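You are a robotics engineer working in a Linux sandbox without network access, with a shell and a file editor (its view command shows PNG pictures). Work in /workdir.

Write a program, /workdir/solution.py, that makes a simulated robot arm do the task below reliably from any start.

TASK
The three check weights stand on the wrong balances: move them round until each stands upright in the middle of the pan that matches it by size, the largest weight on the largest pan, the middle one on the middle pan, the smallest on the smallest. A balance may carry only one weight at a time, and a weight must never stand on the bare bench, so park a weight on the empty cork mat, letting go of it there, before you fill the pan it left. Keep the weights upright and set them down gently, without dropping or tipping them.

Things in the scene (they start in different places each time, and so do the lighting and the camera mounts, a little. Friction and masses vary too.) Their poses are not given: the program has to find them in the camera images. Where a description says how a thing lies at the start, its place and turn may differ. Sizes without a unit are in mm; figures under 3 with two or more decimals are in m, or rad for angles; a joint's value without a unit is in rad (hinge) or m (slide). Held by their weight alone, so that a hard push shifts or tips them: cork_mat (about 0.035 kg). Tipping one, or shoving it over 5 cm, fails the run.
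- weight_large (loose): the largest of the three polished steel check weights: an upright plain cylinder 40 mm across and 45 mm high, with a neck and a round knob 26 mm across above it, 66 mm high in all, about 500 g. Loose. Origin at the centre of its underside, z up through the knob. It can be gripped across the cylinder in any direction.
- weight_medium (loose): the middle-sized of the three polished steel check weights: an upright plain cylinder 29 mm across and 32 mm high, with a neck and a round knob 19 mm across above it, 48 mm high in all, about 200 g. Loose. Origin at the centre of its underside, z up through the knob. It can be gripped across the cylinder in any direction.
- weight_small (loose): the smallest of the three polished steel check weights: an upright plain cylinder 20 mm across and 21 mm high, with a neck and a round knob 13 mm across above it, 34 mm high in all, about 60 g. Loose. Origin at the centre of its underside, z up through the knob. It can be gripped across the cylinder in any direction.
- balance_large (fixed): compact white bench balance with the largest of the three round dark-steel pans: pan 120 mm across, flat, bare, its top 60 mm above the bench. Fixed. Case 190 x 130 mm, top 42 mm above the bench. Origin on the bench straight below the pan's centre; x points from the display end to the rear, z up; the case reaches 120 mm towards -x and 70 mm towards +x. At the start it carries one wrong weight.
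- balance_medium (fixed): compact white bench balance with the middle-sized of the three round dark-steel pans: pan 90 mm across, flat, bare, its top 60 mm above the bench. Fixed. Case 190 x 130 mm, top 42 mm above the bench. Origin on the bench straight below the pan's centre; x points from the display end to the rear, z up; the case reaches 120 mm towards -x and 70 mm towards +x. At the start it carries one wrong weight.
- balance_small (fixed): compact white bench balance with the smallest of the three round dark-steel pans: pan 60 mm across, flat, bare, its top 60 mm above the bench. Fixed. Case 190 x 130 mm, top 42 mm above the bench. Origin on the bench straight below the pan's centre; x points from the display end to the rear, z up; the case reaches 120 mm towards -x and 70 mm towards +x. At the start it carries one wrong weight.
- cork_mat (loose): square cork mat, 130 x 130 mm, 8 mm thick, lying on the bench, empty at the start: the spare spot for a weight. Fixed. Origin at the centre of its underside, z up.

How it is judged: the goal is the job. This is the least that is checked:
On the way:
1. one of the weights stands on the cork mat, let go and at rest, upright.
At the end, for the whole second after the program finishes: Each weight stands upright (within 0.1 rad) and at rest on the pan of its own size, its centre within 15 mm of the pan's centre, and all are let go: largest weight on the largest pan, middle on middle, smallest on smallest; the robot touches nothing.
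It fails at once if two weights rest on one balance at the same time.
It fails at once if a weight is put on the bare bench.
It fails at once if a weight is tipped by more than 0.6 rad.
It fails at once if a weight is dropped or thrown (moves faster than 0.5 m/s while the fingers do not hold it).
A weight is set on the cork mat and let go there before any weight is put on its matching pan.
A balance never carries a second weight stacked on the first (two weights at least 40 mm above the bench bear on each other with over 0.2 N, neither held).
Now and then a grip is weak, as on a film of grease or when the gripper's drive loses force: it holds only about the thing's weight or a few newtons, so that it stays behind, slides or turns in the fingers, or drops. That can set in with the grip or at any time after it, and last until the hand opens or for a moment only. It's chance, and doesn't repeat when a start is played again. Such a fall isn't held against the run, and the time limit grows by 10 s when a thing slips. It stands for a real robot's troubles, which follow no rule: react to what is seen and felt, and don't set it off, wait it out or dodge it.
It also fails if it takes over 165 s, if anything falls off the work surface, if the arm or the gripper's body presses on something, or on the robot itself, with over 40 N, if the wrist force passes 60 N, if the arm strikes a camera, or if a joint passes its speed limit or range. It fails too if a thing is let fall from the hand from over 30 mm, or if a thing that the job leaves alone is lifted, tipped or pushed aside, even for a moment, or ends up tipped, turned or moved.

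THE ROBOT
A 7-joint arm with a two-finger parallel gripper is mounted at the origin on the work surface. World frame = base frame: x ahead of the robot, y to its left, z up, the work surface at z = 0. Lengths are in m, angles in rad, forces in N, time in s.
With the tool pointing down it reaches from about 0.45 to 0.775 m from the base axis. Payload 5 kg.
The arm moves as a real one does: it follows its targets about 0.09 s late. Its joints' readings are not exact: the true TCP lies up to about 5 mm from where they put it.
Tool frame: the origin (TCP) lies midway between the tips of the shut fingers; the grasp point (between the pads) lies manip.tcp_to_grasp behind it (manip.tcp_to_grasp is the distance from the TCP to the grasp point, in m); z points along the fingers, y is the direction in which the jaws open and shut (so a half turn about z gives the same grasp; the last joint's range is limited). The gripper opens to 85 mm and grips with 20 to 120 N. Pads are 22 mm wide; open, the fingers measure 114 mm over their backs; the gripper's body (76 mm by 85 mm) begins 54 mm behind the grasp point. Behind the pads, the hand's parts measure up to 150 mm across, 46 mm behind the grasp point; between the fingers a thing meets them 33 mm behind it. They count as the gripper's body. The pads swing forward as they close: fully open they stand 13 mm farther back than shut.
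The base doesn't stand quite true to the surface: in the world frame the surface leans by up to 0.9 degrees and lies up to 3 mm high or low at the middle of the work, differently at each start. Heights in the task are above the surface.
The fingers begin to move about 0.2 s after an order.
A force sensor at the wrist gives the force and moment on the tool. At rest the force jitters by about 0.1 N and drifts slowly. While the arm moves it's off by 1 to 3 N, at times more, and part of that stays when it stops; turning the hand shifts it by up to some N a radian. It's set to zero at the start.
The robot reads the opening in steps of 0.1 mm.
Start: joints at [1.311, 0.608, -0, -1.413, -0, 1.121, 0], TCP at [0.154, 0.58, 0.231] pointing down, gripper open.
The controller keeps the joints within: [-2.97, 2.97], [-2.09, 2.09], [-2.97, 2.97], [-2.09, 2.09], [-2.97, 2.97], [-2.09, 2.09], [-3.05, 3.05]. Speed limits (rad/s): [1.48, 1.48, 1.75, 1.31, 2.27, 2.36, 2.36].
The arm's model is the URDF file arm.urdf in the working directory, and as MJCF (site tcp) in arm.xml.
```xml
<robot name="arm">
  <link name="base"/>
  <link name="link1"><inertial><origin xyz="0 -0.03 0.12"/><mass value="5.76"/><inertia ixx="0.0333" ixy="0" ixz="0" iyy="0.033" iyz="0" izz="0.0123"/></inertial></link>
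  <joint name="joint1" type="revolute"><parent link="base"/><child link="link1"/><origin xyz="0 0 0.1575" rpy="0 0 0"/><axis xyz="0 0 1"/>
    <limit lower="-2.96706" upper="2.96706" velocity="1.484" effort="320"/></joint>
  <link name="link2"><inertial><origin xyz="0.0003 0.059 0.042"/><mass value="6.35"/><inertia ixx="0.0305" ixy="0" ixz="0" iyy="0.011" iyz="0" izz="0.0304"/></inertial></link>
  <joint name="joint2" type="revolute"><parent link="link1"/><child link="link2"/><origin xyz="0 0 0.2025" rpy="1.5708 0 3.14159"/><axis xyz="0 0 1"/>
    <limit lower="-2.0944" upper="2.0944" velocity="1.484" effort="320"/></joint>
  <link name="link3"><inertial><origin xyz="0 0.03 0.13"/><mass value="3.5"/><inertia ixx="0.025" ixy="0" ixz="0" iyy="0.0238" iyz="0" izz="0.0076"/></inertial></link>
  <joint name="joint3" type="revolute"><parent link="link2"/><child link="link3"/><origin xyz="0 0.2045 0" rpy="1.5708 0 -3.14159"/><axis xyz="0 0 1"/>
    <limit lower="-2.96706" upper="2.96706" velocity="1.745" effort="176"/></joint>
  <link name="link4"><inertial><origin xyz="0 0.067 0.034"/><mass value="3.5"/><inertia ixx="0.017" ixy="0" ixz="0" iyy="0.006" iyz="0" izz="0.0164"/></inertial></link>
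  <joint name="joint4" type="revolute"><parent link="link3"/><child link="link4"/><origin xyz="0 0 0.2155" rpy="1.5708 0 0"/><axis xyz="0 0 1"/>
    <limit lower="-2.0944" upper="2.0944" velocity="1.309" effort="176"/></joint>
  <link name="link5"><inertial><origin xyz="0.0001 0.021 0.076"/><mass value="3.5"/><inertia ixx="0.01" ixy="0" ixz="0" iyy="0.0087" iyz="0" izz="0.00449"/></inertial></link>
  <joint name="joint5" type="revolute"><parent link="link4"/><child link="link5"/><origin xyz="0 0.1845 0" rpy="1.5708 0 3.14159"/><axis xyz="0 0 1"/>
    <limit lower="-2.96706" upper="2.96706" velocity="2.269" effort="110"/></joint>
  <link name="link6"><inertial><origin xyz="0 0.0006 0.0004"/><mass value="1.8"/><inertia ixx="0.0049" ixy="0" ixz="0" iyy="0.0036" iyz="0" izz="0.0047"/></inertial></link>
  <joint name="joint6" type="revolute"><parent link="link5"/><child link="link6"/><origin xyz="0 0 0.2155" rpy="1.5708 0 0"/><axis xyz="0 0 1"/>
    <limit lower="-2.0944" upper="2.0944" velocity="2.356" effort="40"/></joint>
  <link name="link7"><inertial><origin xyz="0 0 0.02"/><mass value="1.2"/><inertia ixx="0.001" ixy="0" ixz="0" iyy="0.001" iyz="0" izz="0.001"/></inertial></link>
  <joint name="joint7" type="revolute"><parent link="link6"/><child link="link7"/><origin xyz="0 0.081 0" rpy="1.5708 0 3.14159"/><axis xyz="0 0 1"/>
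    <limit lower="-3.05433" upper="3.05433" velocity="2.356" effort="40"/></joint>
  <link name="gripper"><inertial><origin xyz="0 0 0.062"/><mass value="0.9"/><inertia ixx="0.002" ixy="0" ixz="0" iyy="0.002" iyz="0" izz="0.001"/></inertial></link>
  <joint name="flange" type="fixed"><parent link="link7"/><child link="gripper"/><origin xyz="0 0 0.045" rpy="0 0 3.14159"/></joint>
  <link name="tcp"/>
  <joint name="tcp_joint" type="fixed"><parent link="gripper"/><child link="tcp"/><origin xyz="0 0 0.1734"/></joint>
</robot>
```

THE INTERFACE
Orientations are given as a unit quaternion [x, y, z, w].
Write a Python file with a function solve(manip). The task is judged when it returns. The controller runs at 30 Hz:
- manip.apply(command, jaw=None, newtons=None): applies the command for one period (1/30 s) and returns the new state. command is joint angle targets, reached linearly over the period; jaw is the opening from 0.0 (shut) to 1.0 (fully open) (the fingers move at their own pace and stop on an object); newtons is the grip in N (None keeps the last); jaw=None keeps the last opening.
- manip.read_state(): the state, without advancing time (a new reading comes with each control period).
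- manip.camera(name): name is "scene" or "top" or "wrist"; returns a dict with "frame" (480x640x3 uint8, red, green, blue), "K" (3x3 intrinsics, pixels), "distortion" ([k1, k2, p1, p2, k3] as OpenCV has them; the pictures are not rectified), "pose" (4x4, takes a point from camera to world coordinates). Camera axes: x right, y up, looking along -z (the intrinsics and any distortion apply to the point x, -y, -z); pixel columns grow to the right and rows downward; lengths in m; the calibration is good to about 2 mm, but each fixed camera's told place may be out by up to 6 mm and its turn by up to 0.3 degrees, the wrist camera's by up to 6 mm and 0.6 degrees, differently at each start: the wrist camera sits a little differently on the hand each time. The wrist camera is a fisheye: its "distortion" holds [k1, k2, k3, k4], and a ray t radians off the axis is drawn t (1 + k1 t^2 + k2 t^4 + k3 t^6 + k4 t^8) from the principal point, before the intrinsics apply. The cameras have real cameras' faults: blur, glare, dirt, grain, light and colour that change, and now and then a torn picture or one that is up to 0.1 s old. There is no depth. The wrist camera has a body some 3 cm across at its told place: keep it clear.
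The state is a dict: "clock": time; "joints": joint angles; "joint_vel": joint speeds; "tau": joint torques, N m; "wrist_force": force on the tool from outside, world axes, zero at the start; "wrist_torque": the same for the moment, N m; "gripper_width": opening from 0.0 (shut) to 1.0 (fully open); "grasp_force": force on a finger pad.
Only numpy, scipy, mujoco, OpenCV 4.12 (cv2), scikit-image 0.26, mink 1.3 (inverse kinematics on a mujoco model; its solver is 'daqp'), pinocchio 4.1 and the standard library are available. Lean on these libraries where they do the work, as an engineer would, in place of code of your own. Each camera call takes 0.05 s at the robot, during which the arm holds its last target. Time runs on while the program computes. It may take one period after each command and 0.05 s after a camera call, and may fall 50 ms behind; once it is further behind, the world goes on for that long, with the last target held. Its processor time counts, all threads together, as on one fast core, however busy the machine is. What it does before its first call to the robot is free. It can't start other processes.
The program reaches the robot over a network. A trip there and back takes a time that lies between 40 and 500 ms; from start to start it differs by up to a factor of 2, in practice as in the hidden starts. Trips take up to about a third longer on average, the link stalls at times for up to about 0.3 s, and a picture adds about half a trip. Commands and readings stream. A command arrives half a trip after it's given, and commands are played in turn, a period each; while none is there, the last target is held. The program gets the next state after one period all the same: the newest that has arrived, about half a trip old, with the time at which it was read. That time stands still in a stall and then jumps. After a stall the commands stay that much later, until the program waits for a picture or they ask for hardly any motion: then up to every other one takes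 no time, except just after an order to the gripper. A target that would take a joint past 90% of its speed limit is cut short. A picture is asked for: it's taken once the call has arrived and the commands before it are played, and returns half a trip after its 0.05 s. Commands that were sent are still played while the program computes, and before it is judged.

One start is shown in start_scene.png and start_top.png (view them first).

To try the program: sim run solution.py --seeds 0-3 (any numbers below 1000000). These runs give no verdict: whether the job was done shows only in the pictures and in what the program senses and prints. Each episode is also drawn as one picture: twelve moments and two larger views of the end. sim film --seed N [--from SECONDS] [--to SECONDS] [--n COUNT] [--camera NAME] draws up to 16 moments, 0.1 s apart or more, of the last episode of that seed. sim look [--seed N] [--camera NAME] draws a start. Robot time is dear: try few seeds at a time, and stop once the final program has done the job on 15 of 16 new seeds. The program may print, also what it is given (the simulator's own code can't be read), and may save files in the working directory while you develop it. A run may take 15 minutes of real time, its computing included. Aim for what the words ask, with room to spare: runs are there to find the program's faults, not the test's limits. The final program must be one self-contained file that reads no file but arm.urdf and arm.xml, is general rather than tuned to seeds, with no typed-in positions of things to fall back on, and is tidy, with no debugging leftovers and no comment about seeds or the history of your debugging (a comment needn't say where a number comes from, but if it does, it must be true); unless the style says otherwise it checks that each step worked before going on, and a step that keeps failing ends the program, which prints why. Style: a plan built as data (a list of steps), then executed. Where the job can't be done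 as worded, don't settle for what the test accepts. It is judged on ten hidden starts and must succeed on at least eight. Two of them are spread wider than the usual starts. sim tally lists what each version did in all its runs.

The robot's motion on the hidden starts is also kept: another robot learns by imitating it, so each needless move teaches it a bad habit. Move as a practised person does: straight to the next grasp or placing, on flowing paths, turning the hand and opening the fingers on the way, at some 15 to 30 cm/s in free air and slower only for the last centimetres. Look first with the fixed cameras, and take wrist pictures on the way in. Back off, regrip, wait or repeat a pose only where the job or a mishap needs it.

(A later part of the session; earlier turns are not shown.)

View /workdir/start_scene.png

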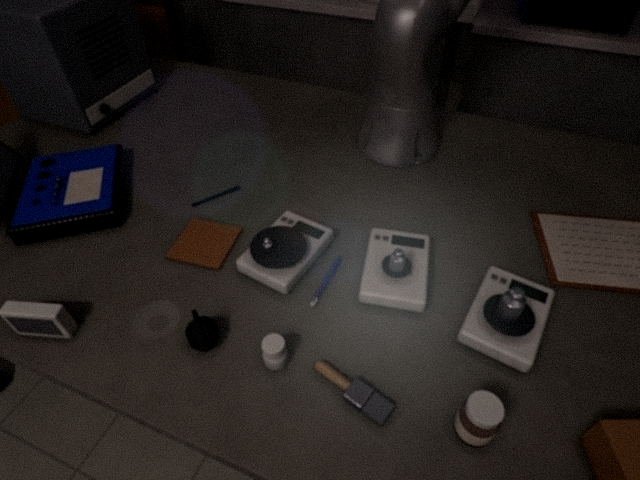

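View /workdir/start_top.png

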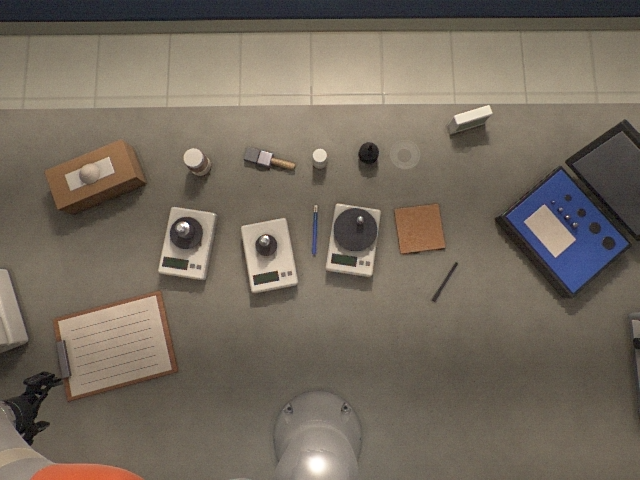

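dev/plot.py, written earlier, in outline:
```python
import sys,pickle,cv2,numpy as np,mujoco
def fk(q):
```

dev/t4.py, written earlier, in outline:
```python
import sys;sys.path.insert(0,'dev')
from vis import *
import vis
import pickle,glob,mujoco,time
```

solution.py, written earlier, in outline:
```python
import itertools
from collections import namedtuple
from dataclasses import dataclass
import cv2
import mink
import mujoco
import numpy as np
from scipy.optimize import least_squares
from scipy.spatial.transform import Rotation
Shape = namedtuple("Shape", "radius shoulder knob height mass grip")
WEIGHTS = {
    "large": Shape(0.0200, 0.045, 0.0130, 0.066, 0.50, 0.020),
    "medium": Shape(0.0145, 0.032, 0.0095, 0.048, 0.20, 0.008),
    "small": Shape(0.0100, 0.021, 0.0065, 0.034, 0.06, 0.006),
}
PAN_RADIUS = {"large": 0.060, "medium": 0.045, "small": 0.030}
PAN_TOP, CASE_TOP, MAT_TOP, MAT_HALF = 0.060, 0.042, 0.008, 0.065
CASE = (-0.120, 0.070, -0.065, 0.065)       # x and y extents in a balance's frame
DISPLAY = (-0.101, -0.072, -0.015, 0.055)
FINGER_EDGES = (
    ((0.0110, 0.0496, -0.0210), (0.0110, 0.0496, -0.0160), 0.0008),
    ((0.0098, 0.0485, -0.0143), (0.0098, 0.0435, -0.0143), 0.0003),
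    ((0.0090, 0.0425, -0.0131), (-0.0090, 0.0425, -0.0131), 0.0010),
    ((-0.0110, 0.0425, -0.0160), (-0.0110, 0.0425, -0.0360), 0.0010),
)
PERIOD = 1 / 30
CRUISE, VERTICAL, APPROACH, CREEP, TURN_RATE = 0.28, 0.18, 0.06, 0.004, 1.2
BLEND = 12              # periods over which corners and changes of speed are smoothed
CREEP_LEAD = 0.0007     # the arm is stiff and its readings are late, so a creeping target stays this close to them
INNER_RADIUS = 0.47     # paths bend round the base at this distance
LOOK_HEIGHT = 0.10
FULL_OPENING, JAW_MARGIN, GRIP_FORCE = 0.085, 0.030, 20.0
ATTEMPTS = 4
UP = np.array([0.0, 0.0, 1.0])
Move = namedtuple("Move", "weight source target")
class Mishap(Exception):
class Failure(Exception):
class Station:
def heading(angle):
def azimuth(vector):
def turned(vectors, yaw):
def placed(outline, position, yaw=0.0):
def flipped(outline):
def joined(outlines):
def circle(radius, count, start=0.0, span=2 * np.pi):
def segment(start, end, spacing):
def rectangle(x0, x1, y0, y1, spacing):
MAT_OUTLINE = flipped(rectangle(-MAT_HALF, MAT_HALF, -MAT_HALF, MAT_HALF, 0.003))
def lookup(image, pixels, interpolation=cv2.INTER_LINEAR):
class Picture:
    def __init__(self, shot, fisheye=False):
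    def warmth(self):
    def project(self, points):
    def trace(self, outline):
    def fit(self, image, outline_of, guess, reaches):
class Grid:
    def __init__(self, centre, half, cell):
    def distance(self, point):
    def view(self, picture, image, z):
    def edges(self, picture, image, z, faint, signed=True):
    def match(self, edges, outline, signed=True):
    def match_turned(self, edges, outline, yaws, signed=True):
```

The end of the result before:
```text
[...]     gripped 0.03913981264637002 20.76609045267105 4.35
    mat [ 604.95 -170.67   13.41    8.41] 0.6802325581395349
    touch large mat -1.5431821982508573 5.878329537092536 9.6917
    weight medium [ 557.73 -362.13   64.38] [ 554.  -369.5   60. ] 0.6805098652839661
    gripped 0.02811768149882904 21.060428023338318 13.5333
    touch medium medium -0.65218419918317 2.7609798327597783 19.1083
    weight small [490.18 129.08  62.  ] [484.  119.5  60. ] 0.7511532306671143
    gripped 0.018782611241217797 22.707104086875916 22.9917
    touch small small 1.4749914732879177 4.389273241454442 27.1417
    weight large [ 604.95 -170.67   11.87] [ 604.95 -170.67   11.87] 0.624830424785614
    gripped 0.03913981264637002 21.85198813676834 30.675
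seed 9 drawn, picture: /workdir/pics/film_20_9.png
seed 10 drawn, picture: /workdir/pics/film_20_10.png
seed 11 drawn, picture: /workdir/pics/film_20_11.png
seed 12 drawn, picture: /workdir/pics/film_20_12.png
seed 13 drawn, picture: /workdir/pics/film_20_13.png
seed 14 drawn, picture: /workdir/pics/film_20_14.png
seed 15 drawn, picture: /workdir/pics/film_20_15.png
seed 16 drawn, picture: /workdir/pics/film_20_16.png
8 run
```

```bash
cd /workdir; ls dev/data/r_*; python3 - <<'E'
import sys,glob;sys.path.insert(0,'dev')
from plot import *
np.set_printoptions(precision=2,suppress=True,linewidth=150)
for f,t0 in (('r_18707_23814',31.9),('r_18761_27433',30.5)):
  try:o,D=load(f'dev/data/{f}.pkl')
  except Exception as e: print(e);continue
  print(f)
  for k in range(np.searchsorted(D['t'],t0),len(D['t']),2): print('%.2f'%D['t'][k],D['p'][k]*1e3,D['F'][k],'w %.1f g %.2f'%(D['w'][k],D['g'][k]))
E
sim film --seed 12 --from 32 --to 36 --n 12 --camera wrist; sim film --seed 16 --from 30.6 --to 33.8 --n 12 --camera wrist
```

```text
dev/data/r_18572_21520.pkl
dev/data/r_18572_21521.pkl
dev/data/r_18707_23809.pkl
dev/data/r_18707_23812.pkl
dev/data/r_18707_23814.pkl
dev/data/r_18707_23816.pkl
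dev/data/r_18752_26753.pkl
dev/data/r_18756_27014.pkl
dev/data/r_18757_27017.pkl
dev/data/r_18761_27433.pkl
r_18707_23814
31.92 [533.81 -55.07  16.62] [0.04 0.48 0.2 ] w 54.3 g 0.00
31.98 [533.81 -55.07  16.62] [0.06 0.58 0.25] w 45.9 g 0.00
32.04 [533.81 -55.07  16.62] [0.19 0.51 0.2 ] w 35.9 g 0.00
32.12 [533.85 -55.08  16.69] [-1.37  0.45  5.98] w 28.1 g 22.75
32.17 [533.84 -55.08  16.71] [-0.89  0.58  4.56] w 28.1 g 22.63
32.24 [533.83 -55.08  16.7 ] [-0.89  0.54  4.54] w 28.1 g 22.63
32.31 [533.8  -55.09  16.73] [-0.03  0.26  0.05] w 28.1 g 22.20
32.38 [533.72 -55.07  17.33] [ 0.01  0.45 -2.74] w 28.1 g 21.67
32.44 [533.62 -55.05  19.8 ] [ 0.14  0.6  -3.06] w 28.1 g 20.04
32.50 [533.57 -55.04  24.43] [ 0.07  0.33 -3.27] w 28.1 g 16.91
32.58 [533.61 -55.02  33.97] [-0.13  1.31 -2.29] w 28.1 g 10.90
32.58 [533.62 -55.02  35.23] [-0.02  1.62 -1.78] w 28.1 g 10.00
32.58 [533.62 -55.02  35.23] [-0.02  1.62 -1.78] w 28.1 g 10.00
32.77 [534.21 -55.12  60.48] [-0.4   0.67  1.58] w 11.0 g 0.00
32.84 [533.97 -55.09  61.71] [ 0.05  0.63 -3.02] w 1.0 g 0.00
32.91 [533.52 -55.19  67.26] [-0.52  1.05 -2.37] w 0.0 g 0.00
32.98 [533.7  -56.45  78.32] [0.   1.88 0.53] w 0.0 g 0.00
33.04 [533.81 -59.95  86.36] [-0.11  3.25  1.86] w 0.0 g 0.00
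33.11 [533.74 -68.33  92.94] [0.28 3.27 2.01] w 0.0 g 0.00
33.17 [533.47 -81.61  96.41] [1.03 2.54 0.27] w 0.0 g 0.00
33.24 [533.03 -98.35  97.67] [-0.19  1.76  1.27] w 0.0 g 0.00
33.31 [ 532.52 -116.59   97.97] [-0.07  1.19  0.41] w 0.0 g 0.00
33.37 [ 532.07 -132.85   98.01] [-1.45  0.81  0.06] w 0.0 g 0.00
33.44 [ 531.52 -153.84   98.02] [-0.1   1.31  0.24] w 0.0 g 0.00
33.51 [ 531.04 -172.49   98.02] [ 0.03  1.33 -0.68] w 0.0 g 0.00
33.58 [ 530.57 -191.15   98.02] [-0.27  0.73 -0.8 ] w 0.0 g 0.00
33.64 [ 530.1  -209.81   98.02] [ 0.3   1.48 -0.15] w 0.0 g 0.00
33.71 [ 529.62 -228.47   98.01] [0.22 1.33 0.03] w 0.0 g 0.00
33.77 [ 529.14 -247.13   97.98] [ 0.83 -0.32  0.94] w 0.0 g 0.00
33.84 [ 528.68 -265.8    98.01] [0.7  0.34 1.04] w 0.0 g 0.00
33.91 [ 528.21 -284.45   98.02] [ 0.04 -0.3   0.22] w 0.0 g 0.00
33.98 [ 527.71 -302.81   98.22] [ 0.37  0.56 -0.85] w 0.0 g 0.00
34.04 [ 527.18 -319.63   99.44] [ 0.24 -1.16 -1.53] w 0.0 g 0.00
34.12 [ 526.6  -334.15  102.9 ] [ 1.15 -0.75 -0.57] w 0.0 g 0.00
34.49 [ 526.43 -346.19  116.79] [0.33 0.47 0.21] w 0.0 g 0.00
34.56 [ 526.42 -346.18  116.8 ] [0.32 0.58 0.13] w 0.0 g 0.00
34.62 [ 526.42 -346.17  116.8 ] [0.35 0.59 0.16] w 0.0 g 0.00
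34.69 [ 526.42 -346.17  116.8 ] [0.32 0.67 0.15] w 0.0 g 0.00
34.76 [ 526.42 -346.17  116.8 ] [0.28 0.51 0.  ] w 0.0 g 0.00
34.83 [ 526.42 -346.17  116.8 ] [ 0.28  0.58 -0.01] w 0.0 g 0.00
34.89 [ 526.42 -346.17  116.8 ] [0.34 0.46 0.01] w 0.0 g 0.00
34.96 [ 526.41 -346.17  116.8 ] [0.34 0.5  0.15] w 0.0 g 0.00
35.02 [ 526.41 -346.17  116.8 ] [0.32 0.52 0.03] w 0.0 g 0.00
35.08 [ 526.42 -346.17  116.8 ] [0.29 0.48 0.07] w 0.0 g 0.00
35.16 [ 526.41 -346.17  116.8 ] [0.27 0.56 0.09] w 0.0 g 0.00
35.23 [ 526.42 -346.17  116.8 ] [0.12 0.58 0.11] w 0.0 g 0.00
35.29 [ 526.41 -346.17  116.8 ] [0.26 0.64 0.18] w 0.0 g 0.00
35.36 [ 526.42 -346.17  116.8 ] [0.29 0.43 0.07] w 0.0 g 0.00
35.42 [ 526.42 -346.17  116.8 ] [0.38 0.67 0.08] w 0.0 g 0.00
r_18761_27433
30.50 [ 604.95 -170.68   31.87] [-1.63  1.1   0.04] w 63.1 g 0.00
30.57 [ 604.95 -170.67   31.87] [-1.49  1.03  0.18] w 53.3 g 0.00
30.64 [ 604.95 -170.67   31.86] [-1.51  1.06  0.04] w 42.1 g 0.00
30.71 [ 604.98 -170.65   31.98] [-2.61  1.61  3.72] w 39.1 g 21.77
30.77 [ 604.98 -170.65   31.98] [-2.65  1.66  4.21] w 39.1 g 21.77
30.84 [ 604.94 -170.64   32.02] [-1.97  1.38  0.91] w 39.1 g 21.57
30.90 [ 604.81 -170.62   32.34] [-1.76  1.06 -6.47] w 39.1 g 20.95
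30.97 [ 604.65 -170.59   34.09] [-1.55  0.86 -6.97] w 39.1 g 20.95
31.04 [ 604.54 -170.55   39.45] [-1.34  1.47 -7.84] w 39.1 g 20.94
31.10 [ 604.55 -170.56   46.54] [-0.84  1.25 -7.39] w 39.1 g 20.94
31.18 [ 604.66 -170.59   58.38] [-1.16  0.79 -5.72] w 39.1 g 20.94
31.24 [ 604.76 -170.62   70.09] [-1.54  1.1  -5.73] w 39.1 g 20.94
31.30 [ 604.75 -170.47   80.44] [-1.14  0.32 -5.34] w 39.1 g 20.94
31.37 [ 604.33 -169.11   91.47] [-1.   -0.3  -3.76] w 39.1 g 20.94
31.43 [ 602.85 -164.57  100.36] [-0.59 -2.32 -3.53] w 39.1 g 20.96
31.50 [ 599.88 -155.32  106.08] [-0.28 -1.67 -4.31] w 39.1 g 20.96
31.57 [ 595.38 -141.49  108.77] [-1.22 -1.03 -4.89] w 39.1 g 20.96
31.63 [ 589.96 -124.88  109.6 ] [-1.31  0.47 -4.3 ] w 39.1 g 20.96
31.70 [ 584.21 -107.31  109.77] [-1.34  1.43 -6.16] w 39.1 g 20.95
31.77 [578.39 -89.58 109.81] [-1.52  0.95 -6.52] w 39.1 g 20.95
31.83 [572.56 -71.84 109.82] [-1.49  1.36 -6.08] w 39.1 g 20.95
31.90 [566.73 -54.11 109.83] [-0.73  1.54 -5.19] w 39.1 g 20.94
31.97 [560.91 -36.39 109.83] [-1.72  0.5  -4.59] w 39.1 g 20.94
32.04 [554.36 -16.44 109.83] [-0.37  0.6  -4.75] w 39.1 g 20.94
32.10 [549.25  -0.93 109.84] [-1.63  1.05 -3.9 ] w 39.1 g 20.93
32.17 [543.43  16.8  109.84] [-0.45  0.98 -5.09] w 39.1 g 20.93
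32.23 [537.63  34.52 109.85] [-3.41 -1.28 -7.44] w 38.7 g 29.75
32.30 [531.77  52.25 109.83] [-0.52  0.7  -5.26] w 38.7 g 29.81
32.38 [525.23  72.18 109.85] [-0.71  0.64 -5.95] w 38.7 g 29.81
32.44 [519.48  89.6  110.07] [-0.79  1.96 -6.34] w 38.7 g 29.81
32.51 [514.14 105.45 111.27] [-2.04  2.97 -6.9 ] w 38.7 g 29.81
32.57 [510.54 116.51 113.81] [-2.65  4.22 -5.75] w 38.7 g 29.81
32.63 [507.78 124.68 118.01] [-2.42  3.49 -5.63] w 38.7 g 29.81
32.71 [506.52 128.7  122.78] [-1.77  2.02 -4.73] w 38.7 g 29.81
32.77 [506.29 129.57 125.25] [-1.38  0.92 -4.1 ] w 38.7 g 29.81
33.02 [506.12 129.74 126.83] [-1.37  0.4  -5.68] w 38.7 g 29.82
33.08 [506.12 129.74 126.83] [-1.42  0.37 -5.53] w 38.7 g 29.81
33.15 [506.15 129.75 126.65] [-1.31  0.47 -4.99] w 38.7 g 29.81
33.22 [506.18 129.75 125.66] [-1.27  0.59 -4.05] w 38.7 g 29.82
33.28 [506.27 129.77 122.61] [-1.16  0.52 -4.16] w 38.7 g 29.83
33.35 [506.27 129.77 116.84] [-1.16  0.04 -4.37] w 38.7 g 29.83
33.42 [506.21 129.76 108.6 ] [-0.68  0.49 -5.85] w 38.7 g 29.83
33.48 [506.11 129.74 102.41] [-0.82  0.62 -6.5 ] w 38.7 g 29.83
33.54 [506.08 129.73  97.35] [-1.38  0.76 -5.93] w 38.7 g 29.83
33.62 [506.04 129.72  92.26] [-1.13  0.79 -6.16] w 38.7 g 29.83
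33.68 [506.04 129.72  88.89] [-1.02  0.76 -5.76] w 38.7 g 29.83
picture: /workdir/pics/part_1_12.png
picture: /workdir/pics/part_2_16.png
```

View /workdir/pics/part_1_12.png

View /workdir/pics/part_2_16.png

```bash
cd /workdir; python3 - <<'E'
import sys,glob;sys.path.insert(0,'dev')
from plot import *
np.set_printoptions(precision=2,suppress=True,linewidth=150)
# pad force range over every carry
for f in sorted(glob.glob('dev/data/r_187*')):
  o,D=load(f); held=(D['jaw']==0)&(D['g']>0); idx=np.flatnonzero(np.diff(np.r_[0,held,0].astype(int))).reshape(-1,2); s=''
  for a,b in idx:
    z=D['p'][a:b,2]; k=np.arange(a,b); k=k[np.argmax(z>z[0]+.001):]; k=k[:np.flatnonzero(D['F'][k,2]<np.median(D['F'][k,2])+.5)[-1]-3]
    if len(k): s+=' | w%.0f %.2f..%.2f'%(D['w'][a],D['g'][k].min(),D['g'][k].max())
  print(f,s)
E
```

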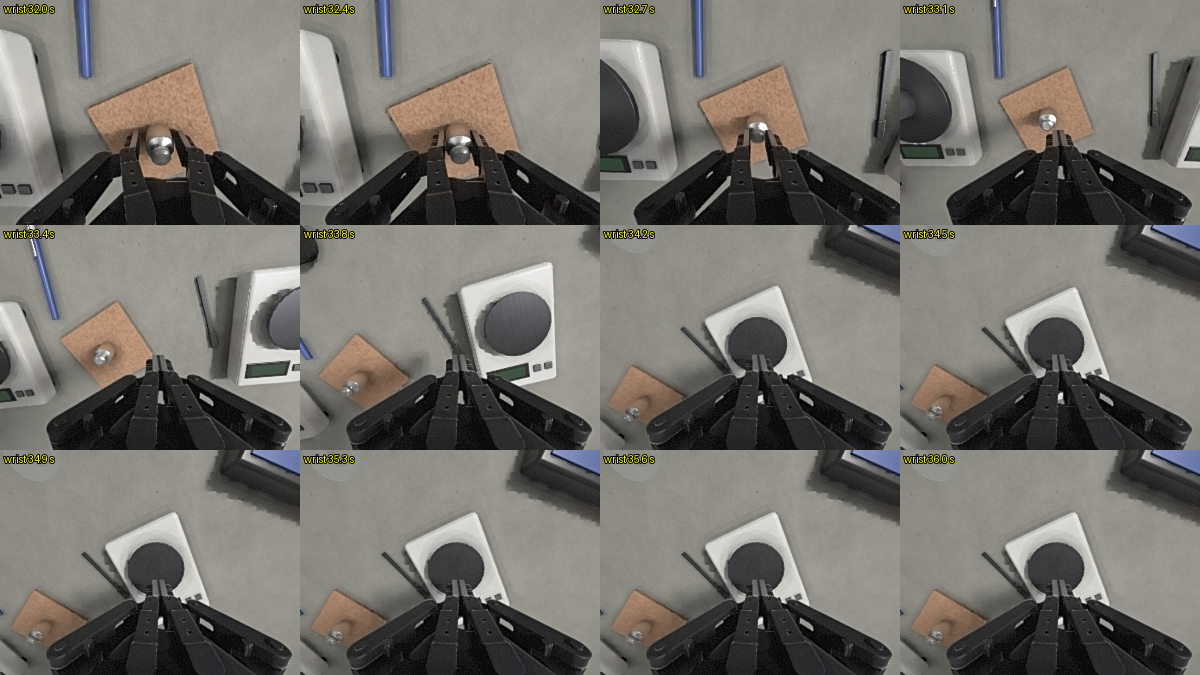

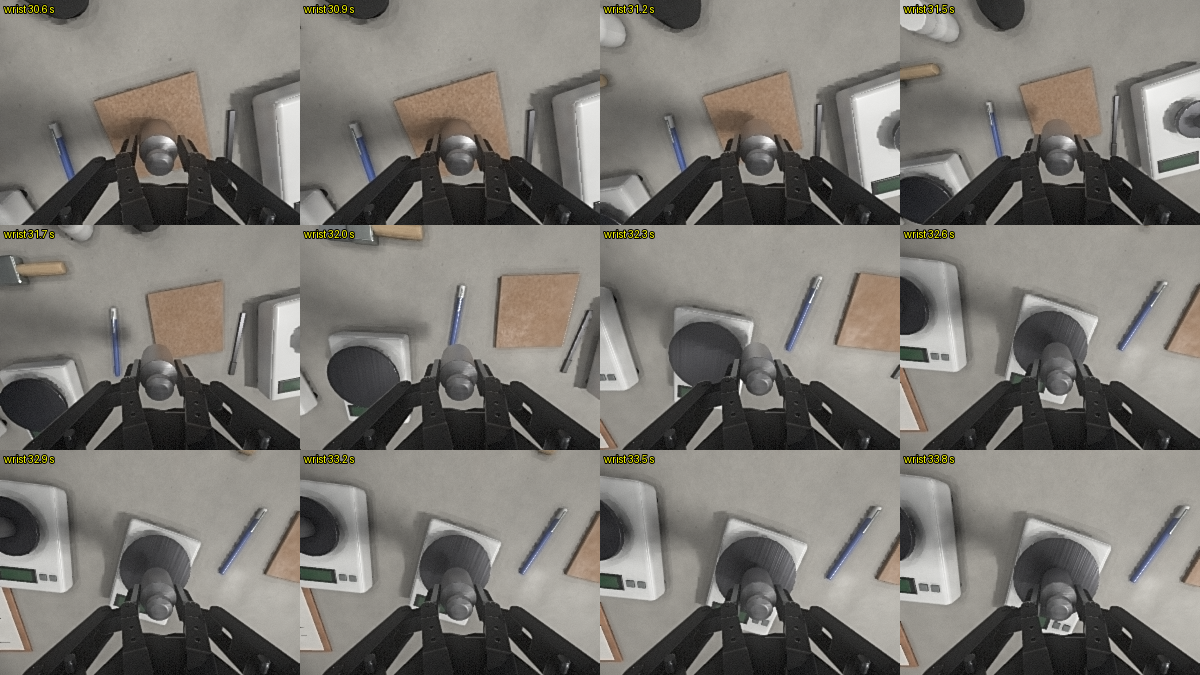

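```text
dev/data/r_18707_23809.pkl  | w28 20.90..20.96 | w19 22.24..22.25 | w39 20.76..20.83 | w28 21.32..21.34
dev/data/r_18707_23812.pkl  | w19 22.19..22.20 | w40 20.90..20.97 | w28 21.63..21.64 | w19 22.72..22.76
dev/data/r_18707_23814.pkl  | w28 21.46..21.49 | w19 22.43..22.44 | w39 20.81..20.85 | w28 20.04..21.06
dev/data/r_18707_23816.pkl  | w28 21.37..21.39 | w19 22.37..22.38 | w42 21.09..21.15 | w28 22.06..22.08
dev/data/r_18752_26753.pkl  | w41 20.86..20.97 | w28 21.26..21.29 | w19 22.20..22.22 | w39 20.83..20.91
dev/data/r_18756_27014.pkl  | w19 22.35..22.39 | w39 20.82..20.88 | w28 21.03..21.04 | w22 22.86..22.88
dev/data/r_18757_27017.pkl  | w28 21.03..21.06 | w19 22.22..22.23 | w39 20.69..20.74 | w28 21.44..21.47
dev/data/r_18761_27433.pkl  | w39 20.88..20.96 | w28 20.64..20.66 | w19 22.27..22.27 | w39 20.33..29.83
```

```bash
cd /workdir; cat > dev/t7.py <<'E'
import sys,glob;sys.path.insert(0,'dev');sys.path.insert(0,'.')
from plot import load
import solution as S
from solution import *
from t4 import fk
np.set_printoptions(precision=2,suppress=True,linewidth=170)
def runs(pat='dev/data/r_18[57]*'):
  for f in sorted(glob.glob(pat)):
    o,D=load(f); e=find_mount_error(Picture(o['shots'][0][1],True),fk(o['shots'][0][2]['joints']))
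    def pic(k,o=o,e=e):
        p=Picture(o['shots'][k][1],True); T=fk(o['log'][o['shots'][k][3]-1][0]); p.pose[:3,3]-=T[:3,:3]@e; return p,T
    top=Picture(o['shots'][1][1]); st={**find_balances(top),'mat':find_mat(top)}
    yield f,o,D,pic,st
if __name__=='__main__':
  S.print=lambda *a:None
  ims=[]
  for f,o,D,pic,st in runs():
    p,T=pic(2); pan=min(PAN_RADIUS,key=lambda s:np.linalg.norm(st[s].centre[:2]-T[:2,3]))
    c=measure_pan(p,pan,st[pan].centre); rim=circle(PAN_RADIUS[pan]-.00026,120)
    zs=[p.fit(np.ascontiguousarray(p.rgb[...,i]),lambda q:placed(rim,q),c,(3,2))[0][2] for i in range(3)]
    zc=p.fit(p.grey,lambda q:placed(rim,q),c,(3,2))[0][2]
    k=3 if '18572' in f else 4
    a=o['shots'][k][3]; i=a+np.argmax(D['jaw'][a:]>0); j=np.argmax(D['g']>0)
    truth=zc+D['p'][i,2]-D['cmd'][j,2]+.0001
    p,T=pic(k); m=measure_mat(p,st['mat']); out=[]
    r=p.rgb+12
    for im in (p.warmth(),np.log(r[...,0]/r[...,1]),np.log(r[...,1]/r[...,2]),(r[...,0]-r[...,2])/r.sum(2),r[...,0]-r[...,2]):
        x,q=p.fit(im,lambda q:placed(MAT_OUTLINE,q[:3],q[3]),np.r_[m.centre,m.yaw],(4,2)); out+=[(x[2]-truth)*1e3,q]
    print(f[-9:],pan,(np.array(zs)-zc)*1e3,'truth %.1f'%(truth*1e3),np.array(out))
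    im=o['shots'][k][1]['frame'][...,::-1].copy()
    for u in p.project(placed(MAT_OUTLINE,m.centre,m.yaw)[0]): cv2.circle(im,tuple(u.round().astype(int)),1,(0,0,255),-1)
    ims.append(im[:400,140:540])
  cv2.imwrite('dev/o.png',np.vstack([np.hstack(ims[:5]),np.hstack(ims[5:10])]))
E
python3 dev/t7.py
```

View /workdir/dev/o.png

```text
21520.pkl large [ 0.24  0.05 -0.33] truth 13.5 [ 0.85  0.73  2.23  0.75 -0.64  0.72  0.84  0.72 -0.02  0.72]
21521.pkl large [ 0.24 -0.07 -0.28] truth 10.7 [2.9  0.77 5.06 0.83 0.32 0.81 2.97 0.79 0.95 0.86]
23809.pkl small [ 0.16 -0.05 -0.13] truth 8.3 [2.17 0.72 2.95 0.73 0.69 0.72 2.21 0.71 1.06 0.79]
23812.pkl large [ 0.18 -0.01 -0.09] truth 14.9 [-0.09  0.69 -3.57  0.57 -1.96  0.66  0.01  0.7  -1.26  0.67]
23814.pkl small [ 0.13 -0.08 -0.49] truth 10.8 [1.82 0.7  2.36 0.76 0.84 0.62 1.83 0.74 0.39 0.8 ]
23816.pkl small [ 0.07 -0.04 -0.28] truth 5.6 [-0.16  0.67  1.07  0.68 -1.86  0.69 -0.19  0.7  -0.99  0.69]
26753.pkl medium [ 0.18  0.   -0.2 ] truth 13.0 [ 0.04  0.67  0.72  0.7  -1.97  0.66  0.06  0.68 -1.03  0.75]
27014.pkl large [ 0.19 -0.   -0.28] truth 7.3 [ 0.58  0.74  2.51  0.71 -0.76  0.75  0.75  0.74  0.44  0.8 ]
27017.pkl small [ 0.02 -0.01 -0.24] truth 10.7 [ 0.66  0.71  1.84  0.77 -1.04  0.7   0.61  0.74 -0.3   0.69]
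27433.pkl medium [ 0.23  0.   -0.27] truth 13.3 [ 0.14  0.68  1.41  0.71 -1.45  0.7   0.19  0.68 -0.4   0.76]
```

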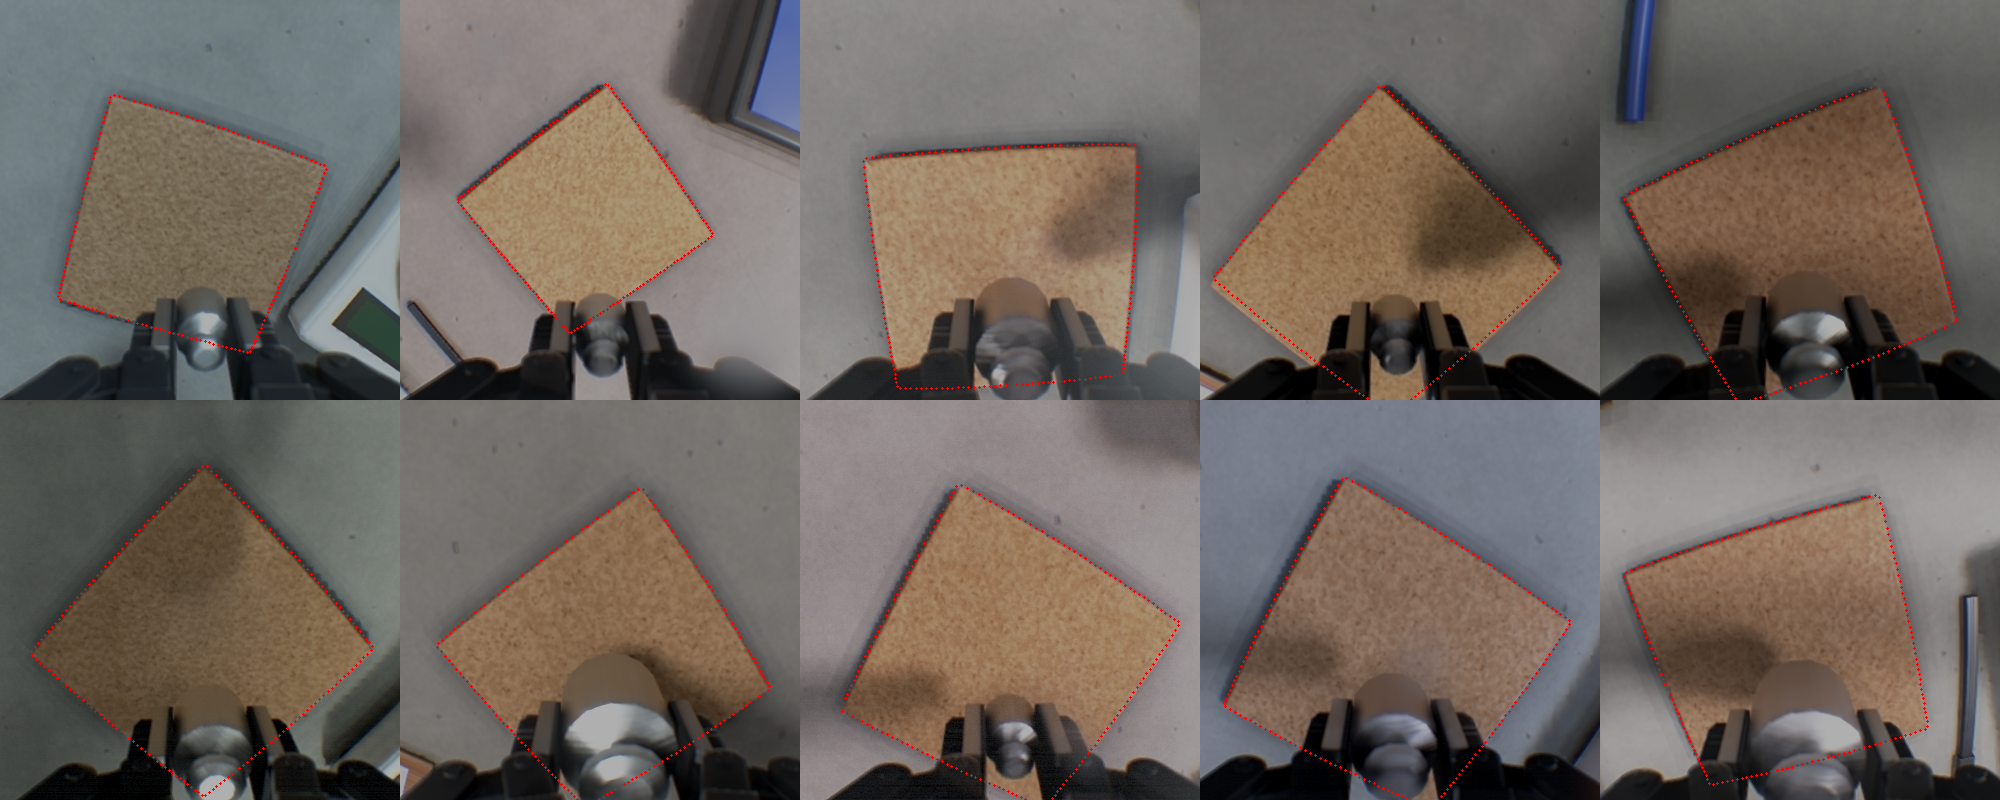

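```bash
cd /workdir; cat > dev/t8.py <<'E'
import sys;sys.path.insert(0,'dev')
from t7 import *
import pickle
S.print=lambda *a:None
samples=[]
for f,o,D,pic,st in runs('dev/data/r_187*'):
    for k in range(2,len(o['shots'])-2,3):
        a=o['shots'][k+1][3]; w=D['w'][a+np.argmax(D['g'][a:]>15)+3]; size=min(WEIGHTS,key=lambda s:abs(WEIGHTS[s].radius*2e3-w))
        (p0,T0),(p1,T1),(p2,T2)=pic(k),pic(k+1),pic(k+2)
        samples.append((f[-9:],size,k==11,p0,T0,p1,T1,p2,T2))
pickle.dump(samples,open('dev/samples.pkl','wb'))
E
python3 dev/t8.py; cat > dev/t9.py <<'E'
import sys;sys.path.insert(0,'dev')
from t7 import *
import pickle
samples=pickle.load(open('dev/samples.pkl','rb'))
def field(p,faint=.02):
    gx,gy=cv2.Sobel(p.log,-1,1,0,scale=1/8),cv2.Sobel(p.log,-1,0,1,scale=1/8)
    return np.dstack([gx*gx-gy*gy,2*gx*gy])/(gx*gx+gy*gy+faint**2)[...,None]
def agree(p,F,o):
    uv,n=p.trace(o); v=lookup(F,uv[None])[0]; return v[:,0]*(n[:,0]**2-n[:,1]**2)+v[:,1]*2*n[:,0]*n[:,1]
ims=[]
for size in WEIGHTS:
    sh=WEIGHTS[size]; zs=np.arange(-.004,sh.height+.006,.0005); rs=np.arange(.002,sh.radius+.003,.0002); A=np.zeros((2,len(zs),len(rs)));n=0
    for f,s,mat,p0,T0,p1,T1,p2,T2 in samples:
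        if s!=size: continue
        base=T1[:3,3]-sh.grip*UP
        for j,(p,T) in enumerate(((p0,T0),(p1,T1))):
            F=field(p); c=circle(1,40)
            for a,z in enumerate(zs):
                o=np.stack([(c[0][None]*rs[:,None,None]+base+z*UP).reshape(-1,3),np.tile(c[1],(len(rs),1))])
                A[j,a]+=agree(p,F,o).reshape(len(rs),-1).mean(1)
        n+=1
    A/=n
    from scipy.ndimage import maximum_filter
    for j in range(2):
        B=A[j]; pk=np.argwhere((B==maximum_filter(B,7))&(B>.25)); print(size,j,[('z%.1f r%.1f %.2f'%(zs[a]*1e3,rs[b]*1e3,B[a,b])) for a,b in pk])
rows=[np.hstack([np.clip(p.rgb[190:420,260:430,::-1]*1.3,0,255).astype(np.uint8) for s in samples[i*6:i*6+6] for p in (s[5],s[7])]) for i in range(5)]
cv2.imwrite('dev/o.png',np.vstack(rows))
E
python3 dev/t9.py
python3 - <<'E'
import sys;sys.path.insert(0,'dev')
from plot import *
o,D=load('dev/data/r_18761_27433.pkl');i=np.searchsorted(D['t'],32.1)
for k in range(i,i+8):print(D['t'][k],D['g'][k],D['w'][k],D['F'][k])
E
```

View /workdir/dev/o.png

```text
large 0 ['z5.5 r20.8 0.33', 'z15.5 r21.2 0.35', 'z21.5 r21.8 0.34', 'z44.5 r20.0 0.79', 'z52.0 r22.0 0.41', 'z55.0 r12.2 0.54', 'z62.5 r12.6 0.62', 'z65.5 r7.6 0.65', 'z70.0 r8.8 0.45']
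large 1 ['z5.5 r20.8 0.41', 'z44.5 r20.0 0.45', 'z48.0 r6.6 0.27', 'z51.5 r22.4 0.27', 'z62.0 r13.4 0.50', 'z66.0 r7.6 0.47']
medium 0 ['z31.5 r14.4 0.78', 'z39.5 r8.6 0.55', 'z45.0 r9.0 0.52', 'z48.0 r5.6 0.60']
medium 1 ['z5.5 r14.6 0.45', 'z21.0 r15.4 0.30', 'z32.5 r14.6 0.31', 'z36.0 r16.0 0.26', 'z44.0 r9.8 0.44', 'z49.5 r5.8 0.46']
small 0 ['z-1.5 r3.8 0.33', 'z1.0 r4.6 0.33', 'z20.5 r10.0 0.85', 'z32.0 r5.4 0.73']
small 1 ['z3.5 r9.4 0.45', 'z11.0 r5.0 0.36', 'z22.0 r10.2 0.34', 'z24.5 r11.2 0.33', 'z34.5 r4.6 0.52']
32.1 20.934736132621765 39.13981264637002 [-1.62528514  1.05000787 -3.9041978 ]
32.1333 20.93455821275711 39.13981264637002 [-0.85779469  1.18663131 -5.48037507]
32.1667 20.93459576368332 39.13981264637002 [-0.44547063  0.97916915 -5.09163165]
32.2083 20.325905084609985 39.13981264637002 [-0.63792159 -0.57336466 -1.12169996]
32.2333 29.752704799175262 38.689929742388756 [-3.41260415 -1.28391473 -7.44016862]
32.275 29.81246441602707 38.689929742388756 [-0.67785679 -0.1103456  -4.86835822]
32.3 29.813092947006226 38.689929742388756 [-0.52484177  0.69556264 -5.2579636 ]
32.3333 29.812796115875244 38.689929742388756 [-1.42749975  0.2977286  -5.29693738]
```

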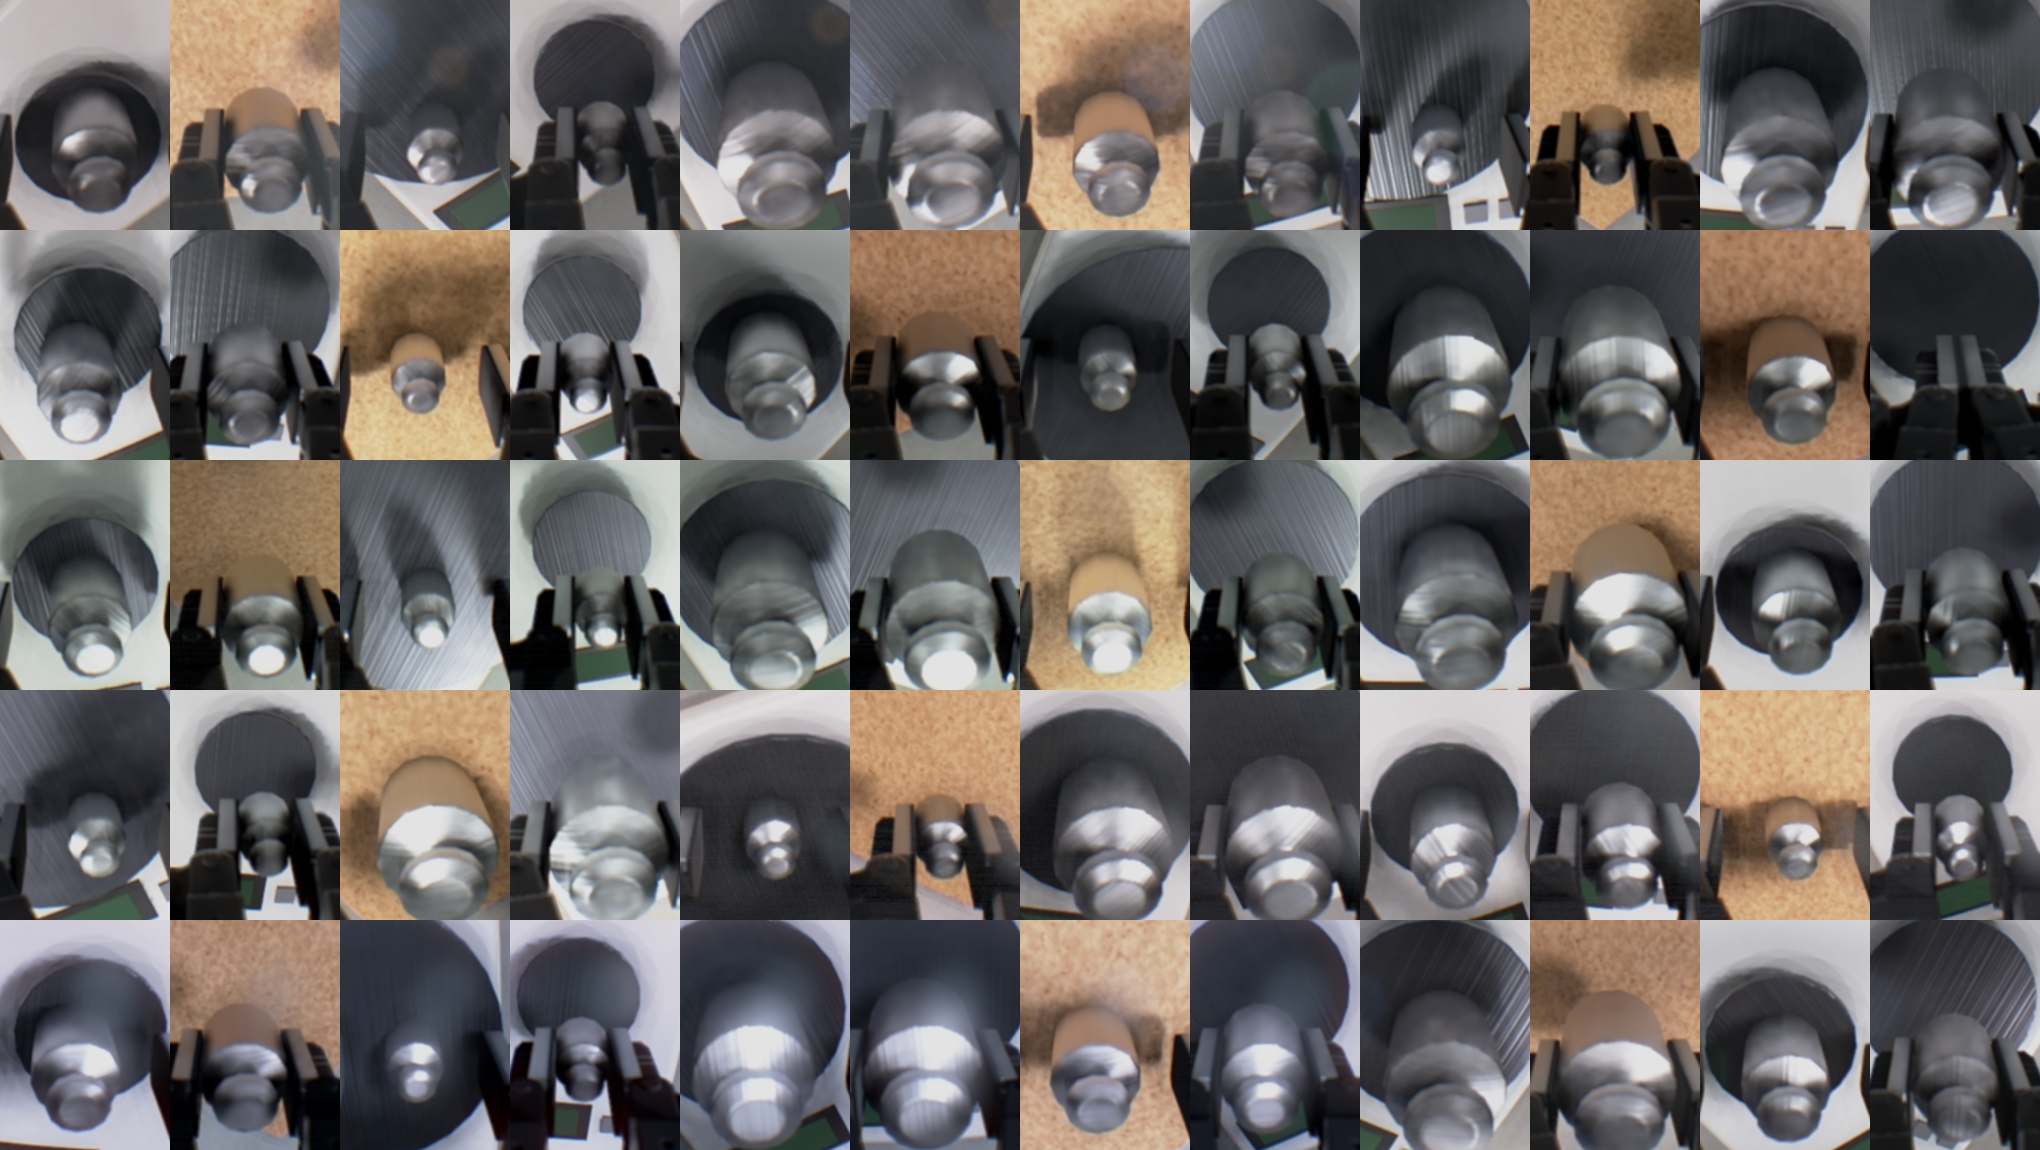

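```bash
cd /workdir; cat > dev/t10.py <<'E'
import sys;sys.path.insert(0,'dev')
from t7 import *
import pickle,time
samples=pickle.load(open('dev/samples.pkl','rb'))
def field(p,faint=.015):
    gx,gy=cv2.Sobel(p.log,-1,1,0,scale=1/8),cv2.Sobel(p.log,-1,0,1,scale=1/8)
    return np.dstack([gx*gx-gy*gy,2*gx*gy])/(gx*gx+gy*gy+faint**2)[...,None]
def outline(sh):
    return joined([placed(circle(sh.radius,20,-1.2,2.4),0.0005*UP),placed(circle(sh.radius,30,-1.4,2.8),(sh.shoulder-.0005)*UP),
       placed(circle(.94*sh.knob,14,-1.2,2.4),(sh.height-.85*sh.knob)*UP),placed(circle(.97*sh.knob,16,1.6,3.08),(sh.height-.3*sh.knob)*UP),placed(circle(.58*sh.knob,16),sh.height*UP)])
def scan(p,T,sh,xs,ys,hs):
    o=outline(sh); yaw=azimuth(T[:3,0]); o=placed(o,T[:3,3]-sh.grip*UP,yaw)
    C=np.array(list(itertools.product(xs,ys,hs))); d=turned(C*[1,1,-1],yaw)
    n=p.trace(o)[1]; v=lookup(field(p),p.project(o[0]+d[:,None]))
    sc=(v[...,0]*(n[:,0]**2-n[:,1]**2)+v[...,1]*2*n[:,0]*n[:,1]).mean(1)
    k=sc.argmax(); far=np.abs(C[:,2]-C[k,2])>.004
    return C[k],sc[k],(sc[far].max() if far.any() else 0)
for f,s,mat,p0,T0,p1,T1,p2,T2 in samples:
    sh=WEIGHTS[s]; g=np.arange(-.003,.0031,.0002); ys=np.arange(-.0006,.0007,.0003); hs=np.arange(-.004,.04,.0003)
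    r,q,_=scan(p1,T1,sh,g,g,[0]); a,qa,sa=scan(p2,T2,sh,[r[0]],ys,hs); b,qb,sb=scan(p2,T2,sh,[0],ys,hs)
    print(f,'%-6s'%s,r[:2]*1e3,'%.2f | ref'%q,a[1:]*1e3,'%.2f %.2f | noref'%(qa,sa),b[1:]*1e3,'%.2f %.2f'%(qb,sb))
E
python3 dev/t10.py
```

```text
23809.pkl medium [-0.6 -0.6] 0.67 | ref [-0.3 -1.3] 0.66 0.33 | noref [-0.3 -2.5] 0.67 0.32
23809.pkl small  [-1.8  0. ] 0.59 | ref [-0.3  0.8] 0.54 0.36 | noref [ 0.  -2.5] 0.54 0.37
23809.pkl large  [-0.4 -0.4] 0.73 | ref [ 0.  -0.1] 0.53 0.22 | noref [ 0. -1.] 0.52 0.23
23809.pkl medium [-2.8 -0.2] 0.69 | ref [-0.3  0.2] 0.47 0.21 | noref [-0.3 -4. ] 0.53 0.28
23812.pkl small  [-0.4 -0.8] 0.67 | ref [-0.3 -0.7] 0.48 0.21 | noref [-0.3 -1.3] 0.48 0.21
23812.pkl large  [-0.8 -1. ] 0.74 | ref [ 0.  -0.4] 0.69 0.27 | noref [ 0.  -1.6] 0.72 0.23
23812.pkl medium [-1.4 -0.6] 0.77 | ref [ 0.  -0.1] 0.50 0.31 | noref [ 0.  -2.8] 0.52 0.29
23812.pkl small  [ 0.2 -0.6] 0.71 | ref [ 0.  -0.7] 0.58 0.23 | noref [ 0.  -0.4] 0.58 0.24
23814.pkl medium [-0.6 -1.2] 0.76 | ref [-0.3  0.5] 0.56 0.26 | noref [-0.3 -0.4] 0.60 0.26
23814.pkl small  [-0.2 -0.4] 0.81 | ref [-0.3  1.4] 0.44 0.41 | noref [-0.3  0.8] 0.45 0.40
23814.pkl large  [-0.2 -0.4] 0.72 | ref [-0.6 -0.4] 0.66 0.39 | noref [-0.6 -0.7] 0.68 0.40
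23814.pkl medium [-1.8 -1. ] 0.72 | ref [-0.6  0.2] 0.08 0.03 | noref [-0.6 -2.8] 0.10 0.05
23816.pkl medium [-1.4  1.4] 0.73 | ref [ 0.  -0.1] 0.65 0.20 | noref [ 0.  -1.9] 0.66 0.24
23816.pkl small  [-0.2  1. ] 0.68 | ref [-0.3  0.5] 0.48 0.08 | noref [-0.3 -0.1] 0.48 0.07
23816.pkl large  [-1.4  1. ] 0.79 | ref [-0.3 -0.4] 0.61 0.41 | noref [-0.3 -2.2] 0.73 0.38
23816.pkl medium [-0.4  1.4] 0.65 | ref [ 0. -1.] 0.53 0.29 | noref [ 0.  -1.3] 0.54 0.29
26753.pkl large  [-0.8  0.6] 0.76 | ref [ 0.  -0.4] 0.72 0.31 | noref [ 0.3 -1.3] 0.74 0.25
26753.pkl medium [-1.2  0.4] 0.70 | ref [-0.3 -0.1] 0.49 0.31 | noref [-0.3 -0.7] 0.55 0.30
26753.pkl small  [-1.2 -0.6] 0.70 | ref [-0.3  0.8] 0.50 0.29 | noref [ 0. -1.] 0.50 0.28
26753.pkl large  [-1.6 -0.4] 0.69 | ref [-0.3  0.2] 0.57 0.25 | noref [ 0.  -2.2] 0.56 0.19
27014.pkl small  [-0.8 -1.2] 0.72 | ref [-0.3  0.8] 0.61 0.35 | noref [-0.3 -0.4] 0.62 0.33
27014.pkl large  [-0.6 -0.6] 0.68 | ref [-0.6  0.2] 0.58 0.33 | noref [-0.6 -0.4] 0.62 0.31
27014.pkl medium [-1.6 -0.4] 0.64 | ref [-0.3 -0.1] 0.56 0.37 | noref [-0.3 -2.5] 0.65 0.38
27014.pkl small  [-0.8 -1.4] 0.67 | ref [ 0.  -0.7] 0.55 0.45 | noref [ 0.  -1.9] 0.55 0.43
27017.pkl medium [ 0.2 -1.4] 0.70 | ref [-0.3 -0.1] 0.61 0.35 | noref [-0.3  0.2] 0.59 0.35
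27017.pkl small  [ 0.2 -1.2] 0.65 | ref [0.3 1.4] 0.63 0.33 | noref [0.3 1.7] 0.63 0.34
27017.pkl large  [ 0.8 -0.4] 0.72 | ref [-0.6  0.5] 0.72 0.35 | noref [-0.6  2.3] 0.68 0.37
27017.pkl medium [-0.4 -0.8] 0.68 | ref [-0.6  0.2] 0.67 0.45 | noref [-0.6 -0.4] 0.68 0.45
27433.pkl large  [-0.6 -0.2] 0.72 | ref [-0.3  0.2] 0.62 0.27 | noref [-0.3 -0.7] 0.67 0.23
27433.pkl medium [-0.4 -0.2] 0.72 | ref [-0.3  0.2] 0.51 0.30 | noref [-0.3 -0.4] 0.51 0.31
27433.pkl small  [-1.4  0. ] 0.77 | ref [-0.3  0.8] 0.67 0.44 | noref [-0.3 -1.9] 0.66 0.40
27433.pkl large  [-1.  -0.2] 0.73 | ref [-0.6  8. ] 0.61 0.32 | noref [-0.3  5.9] 0.69 0.28
```

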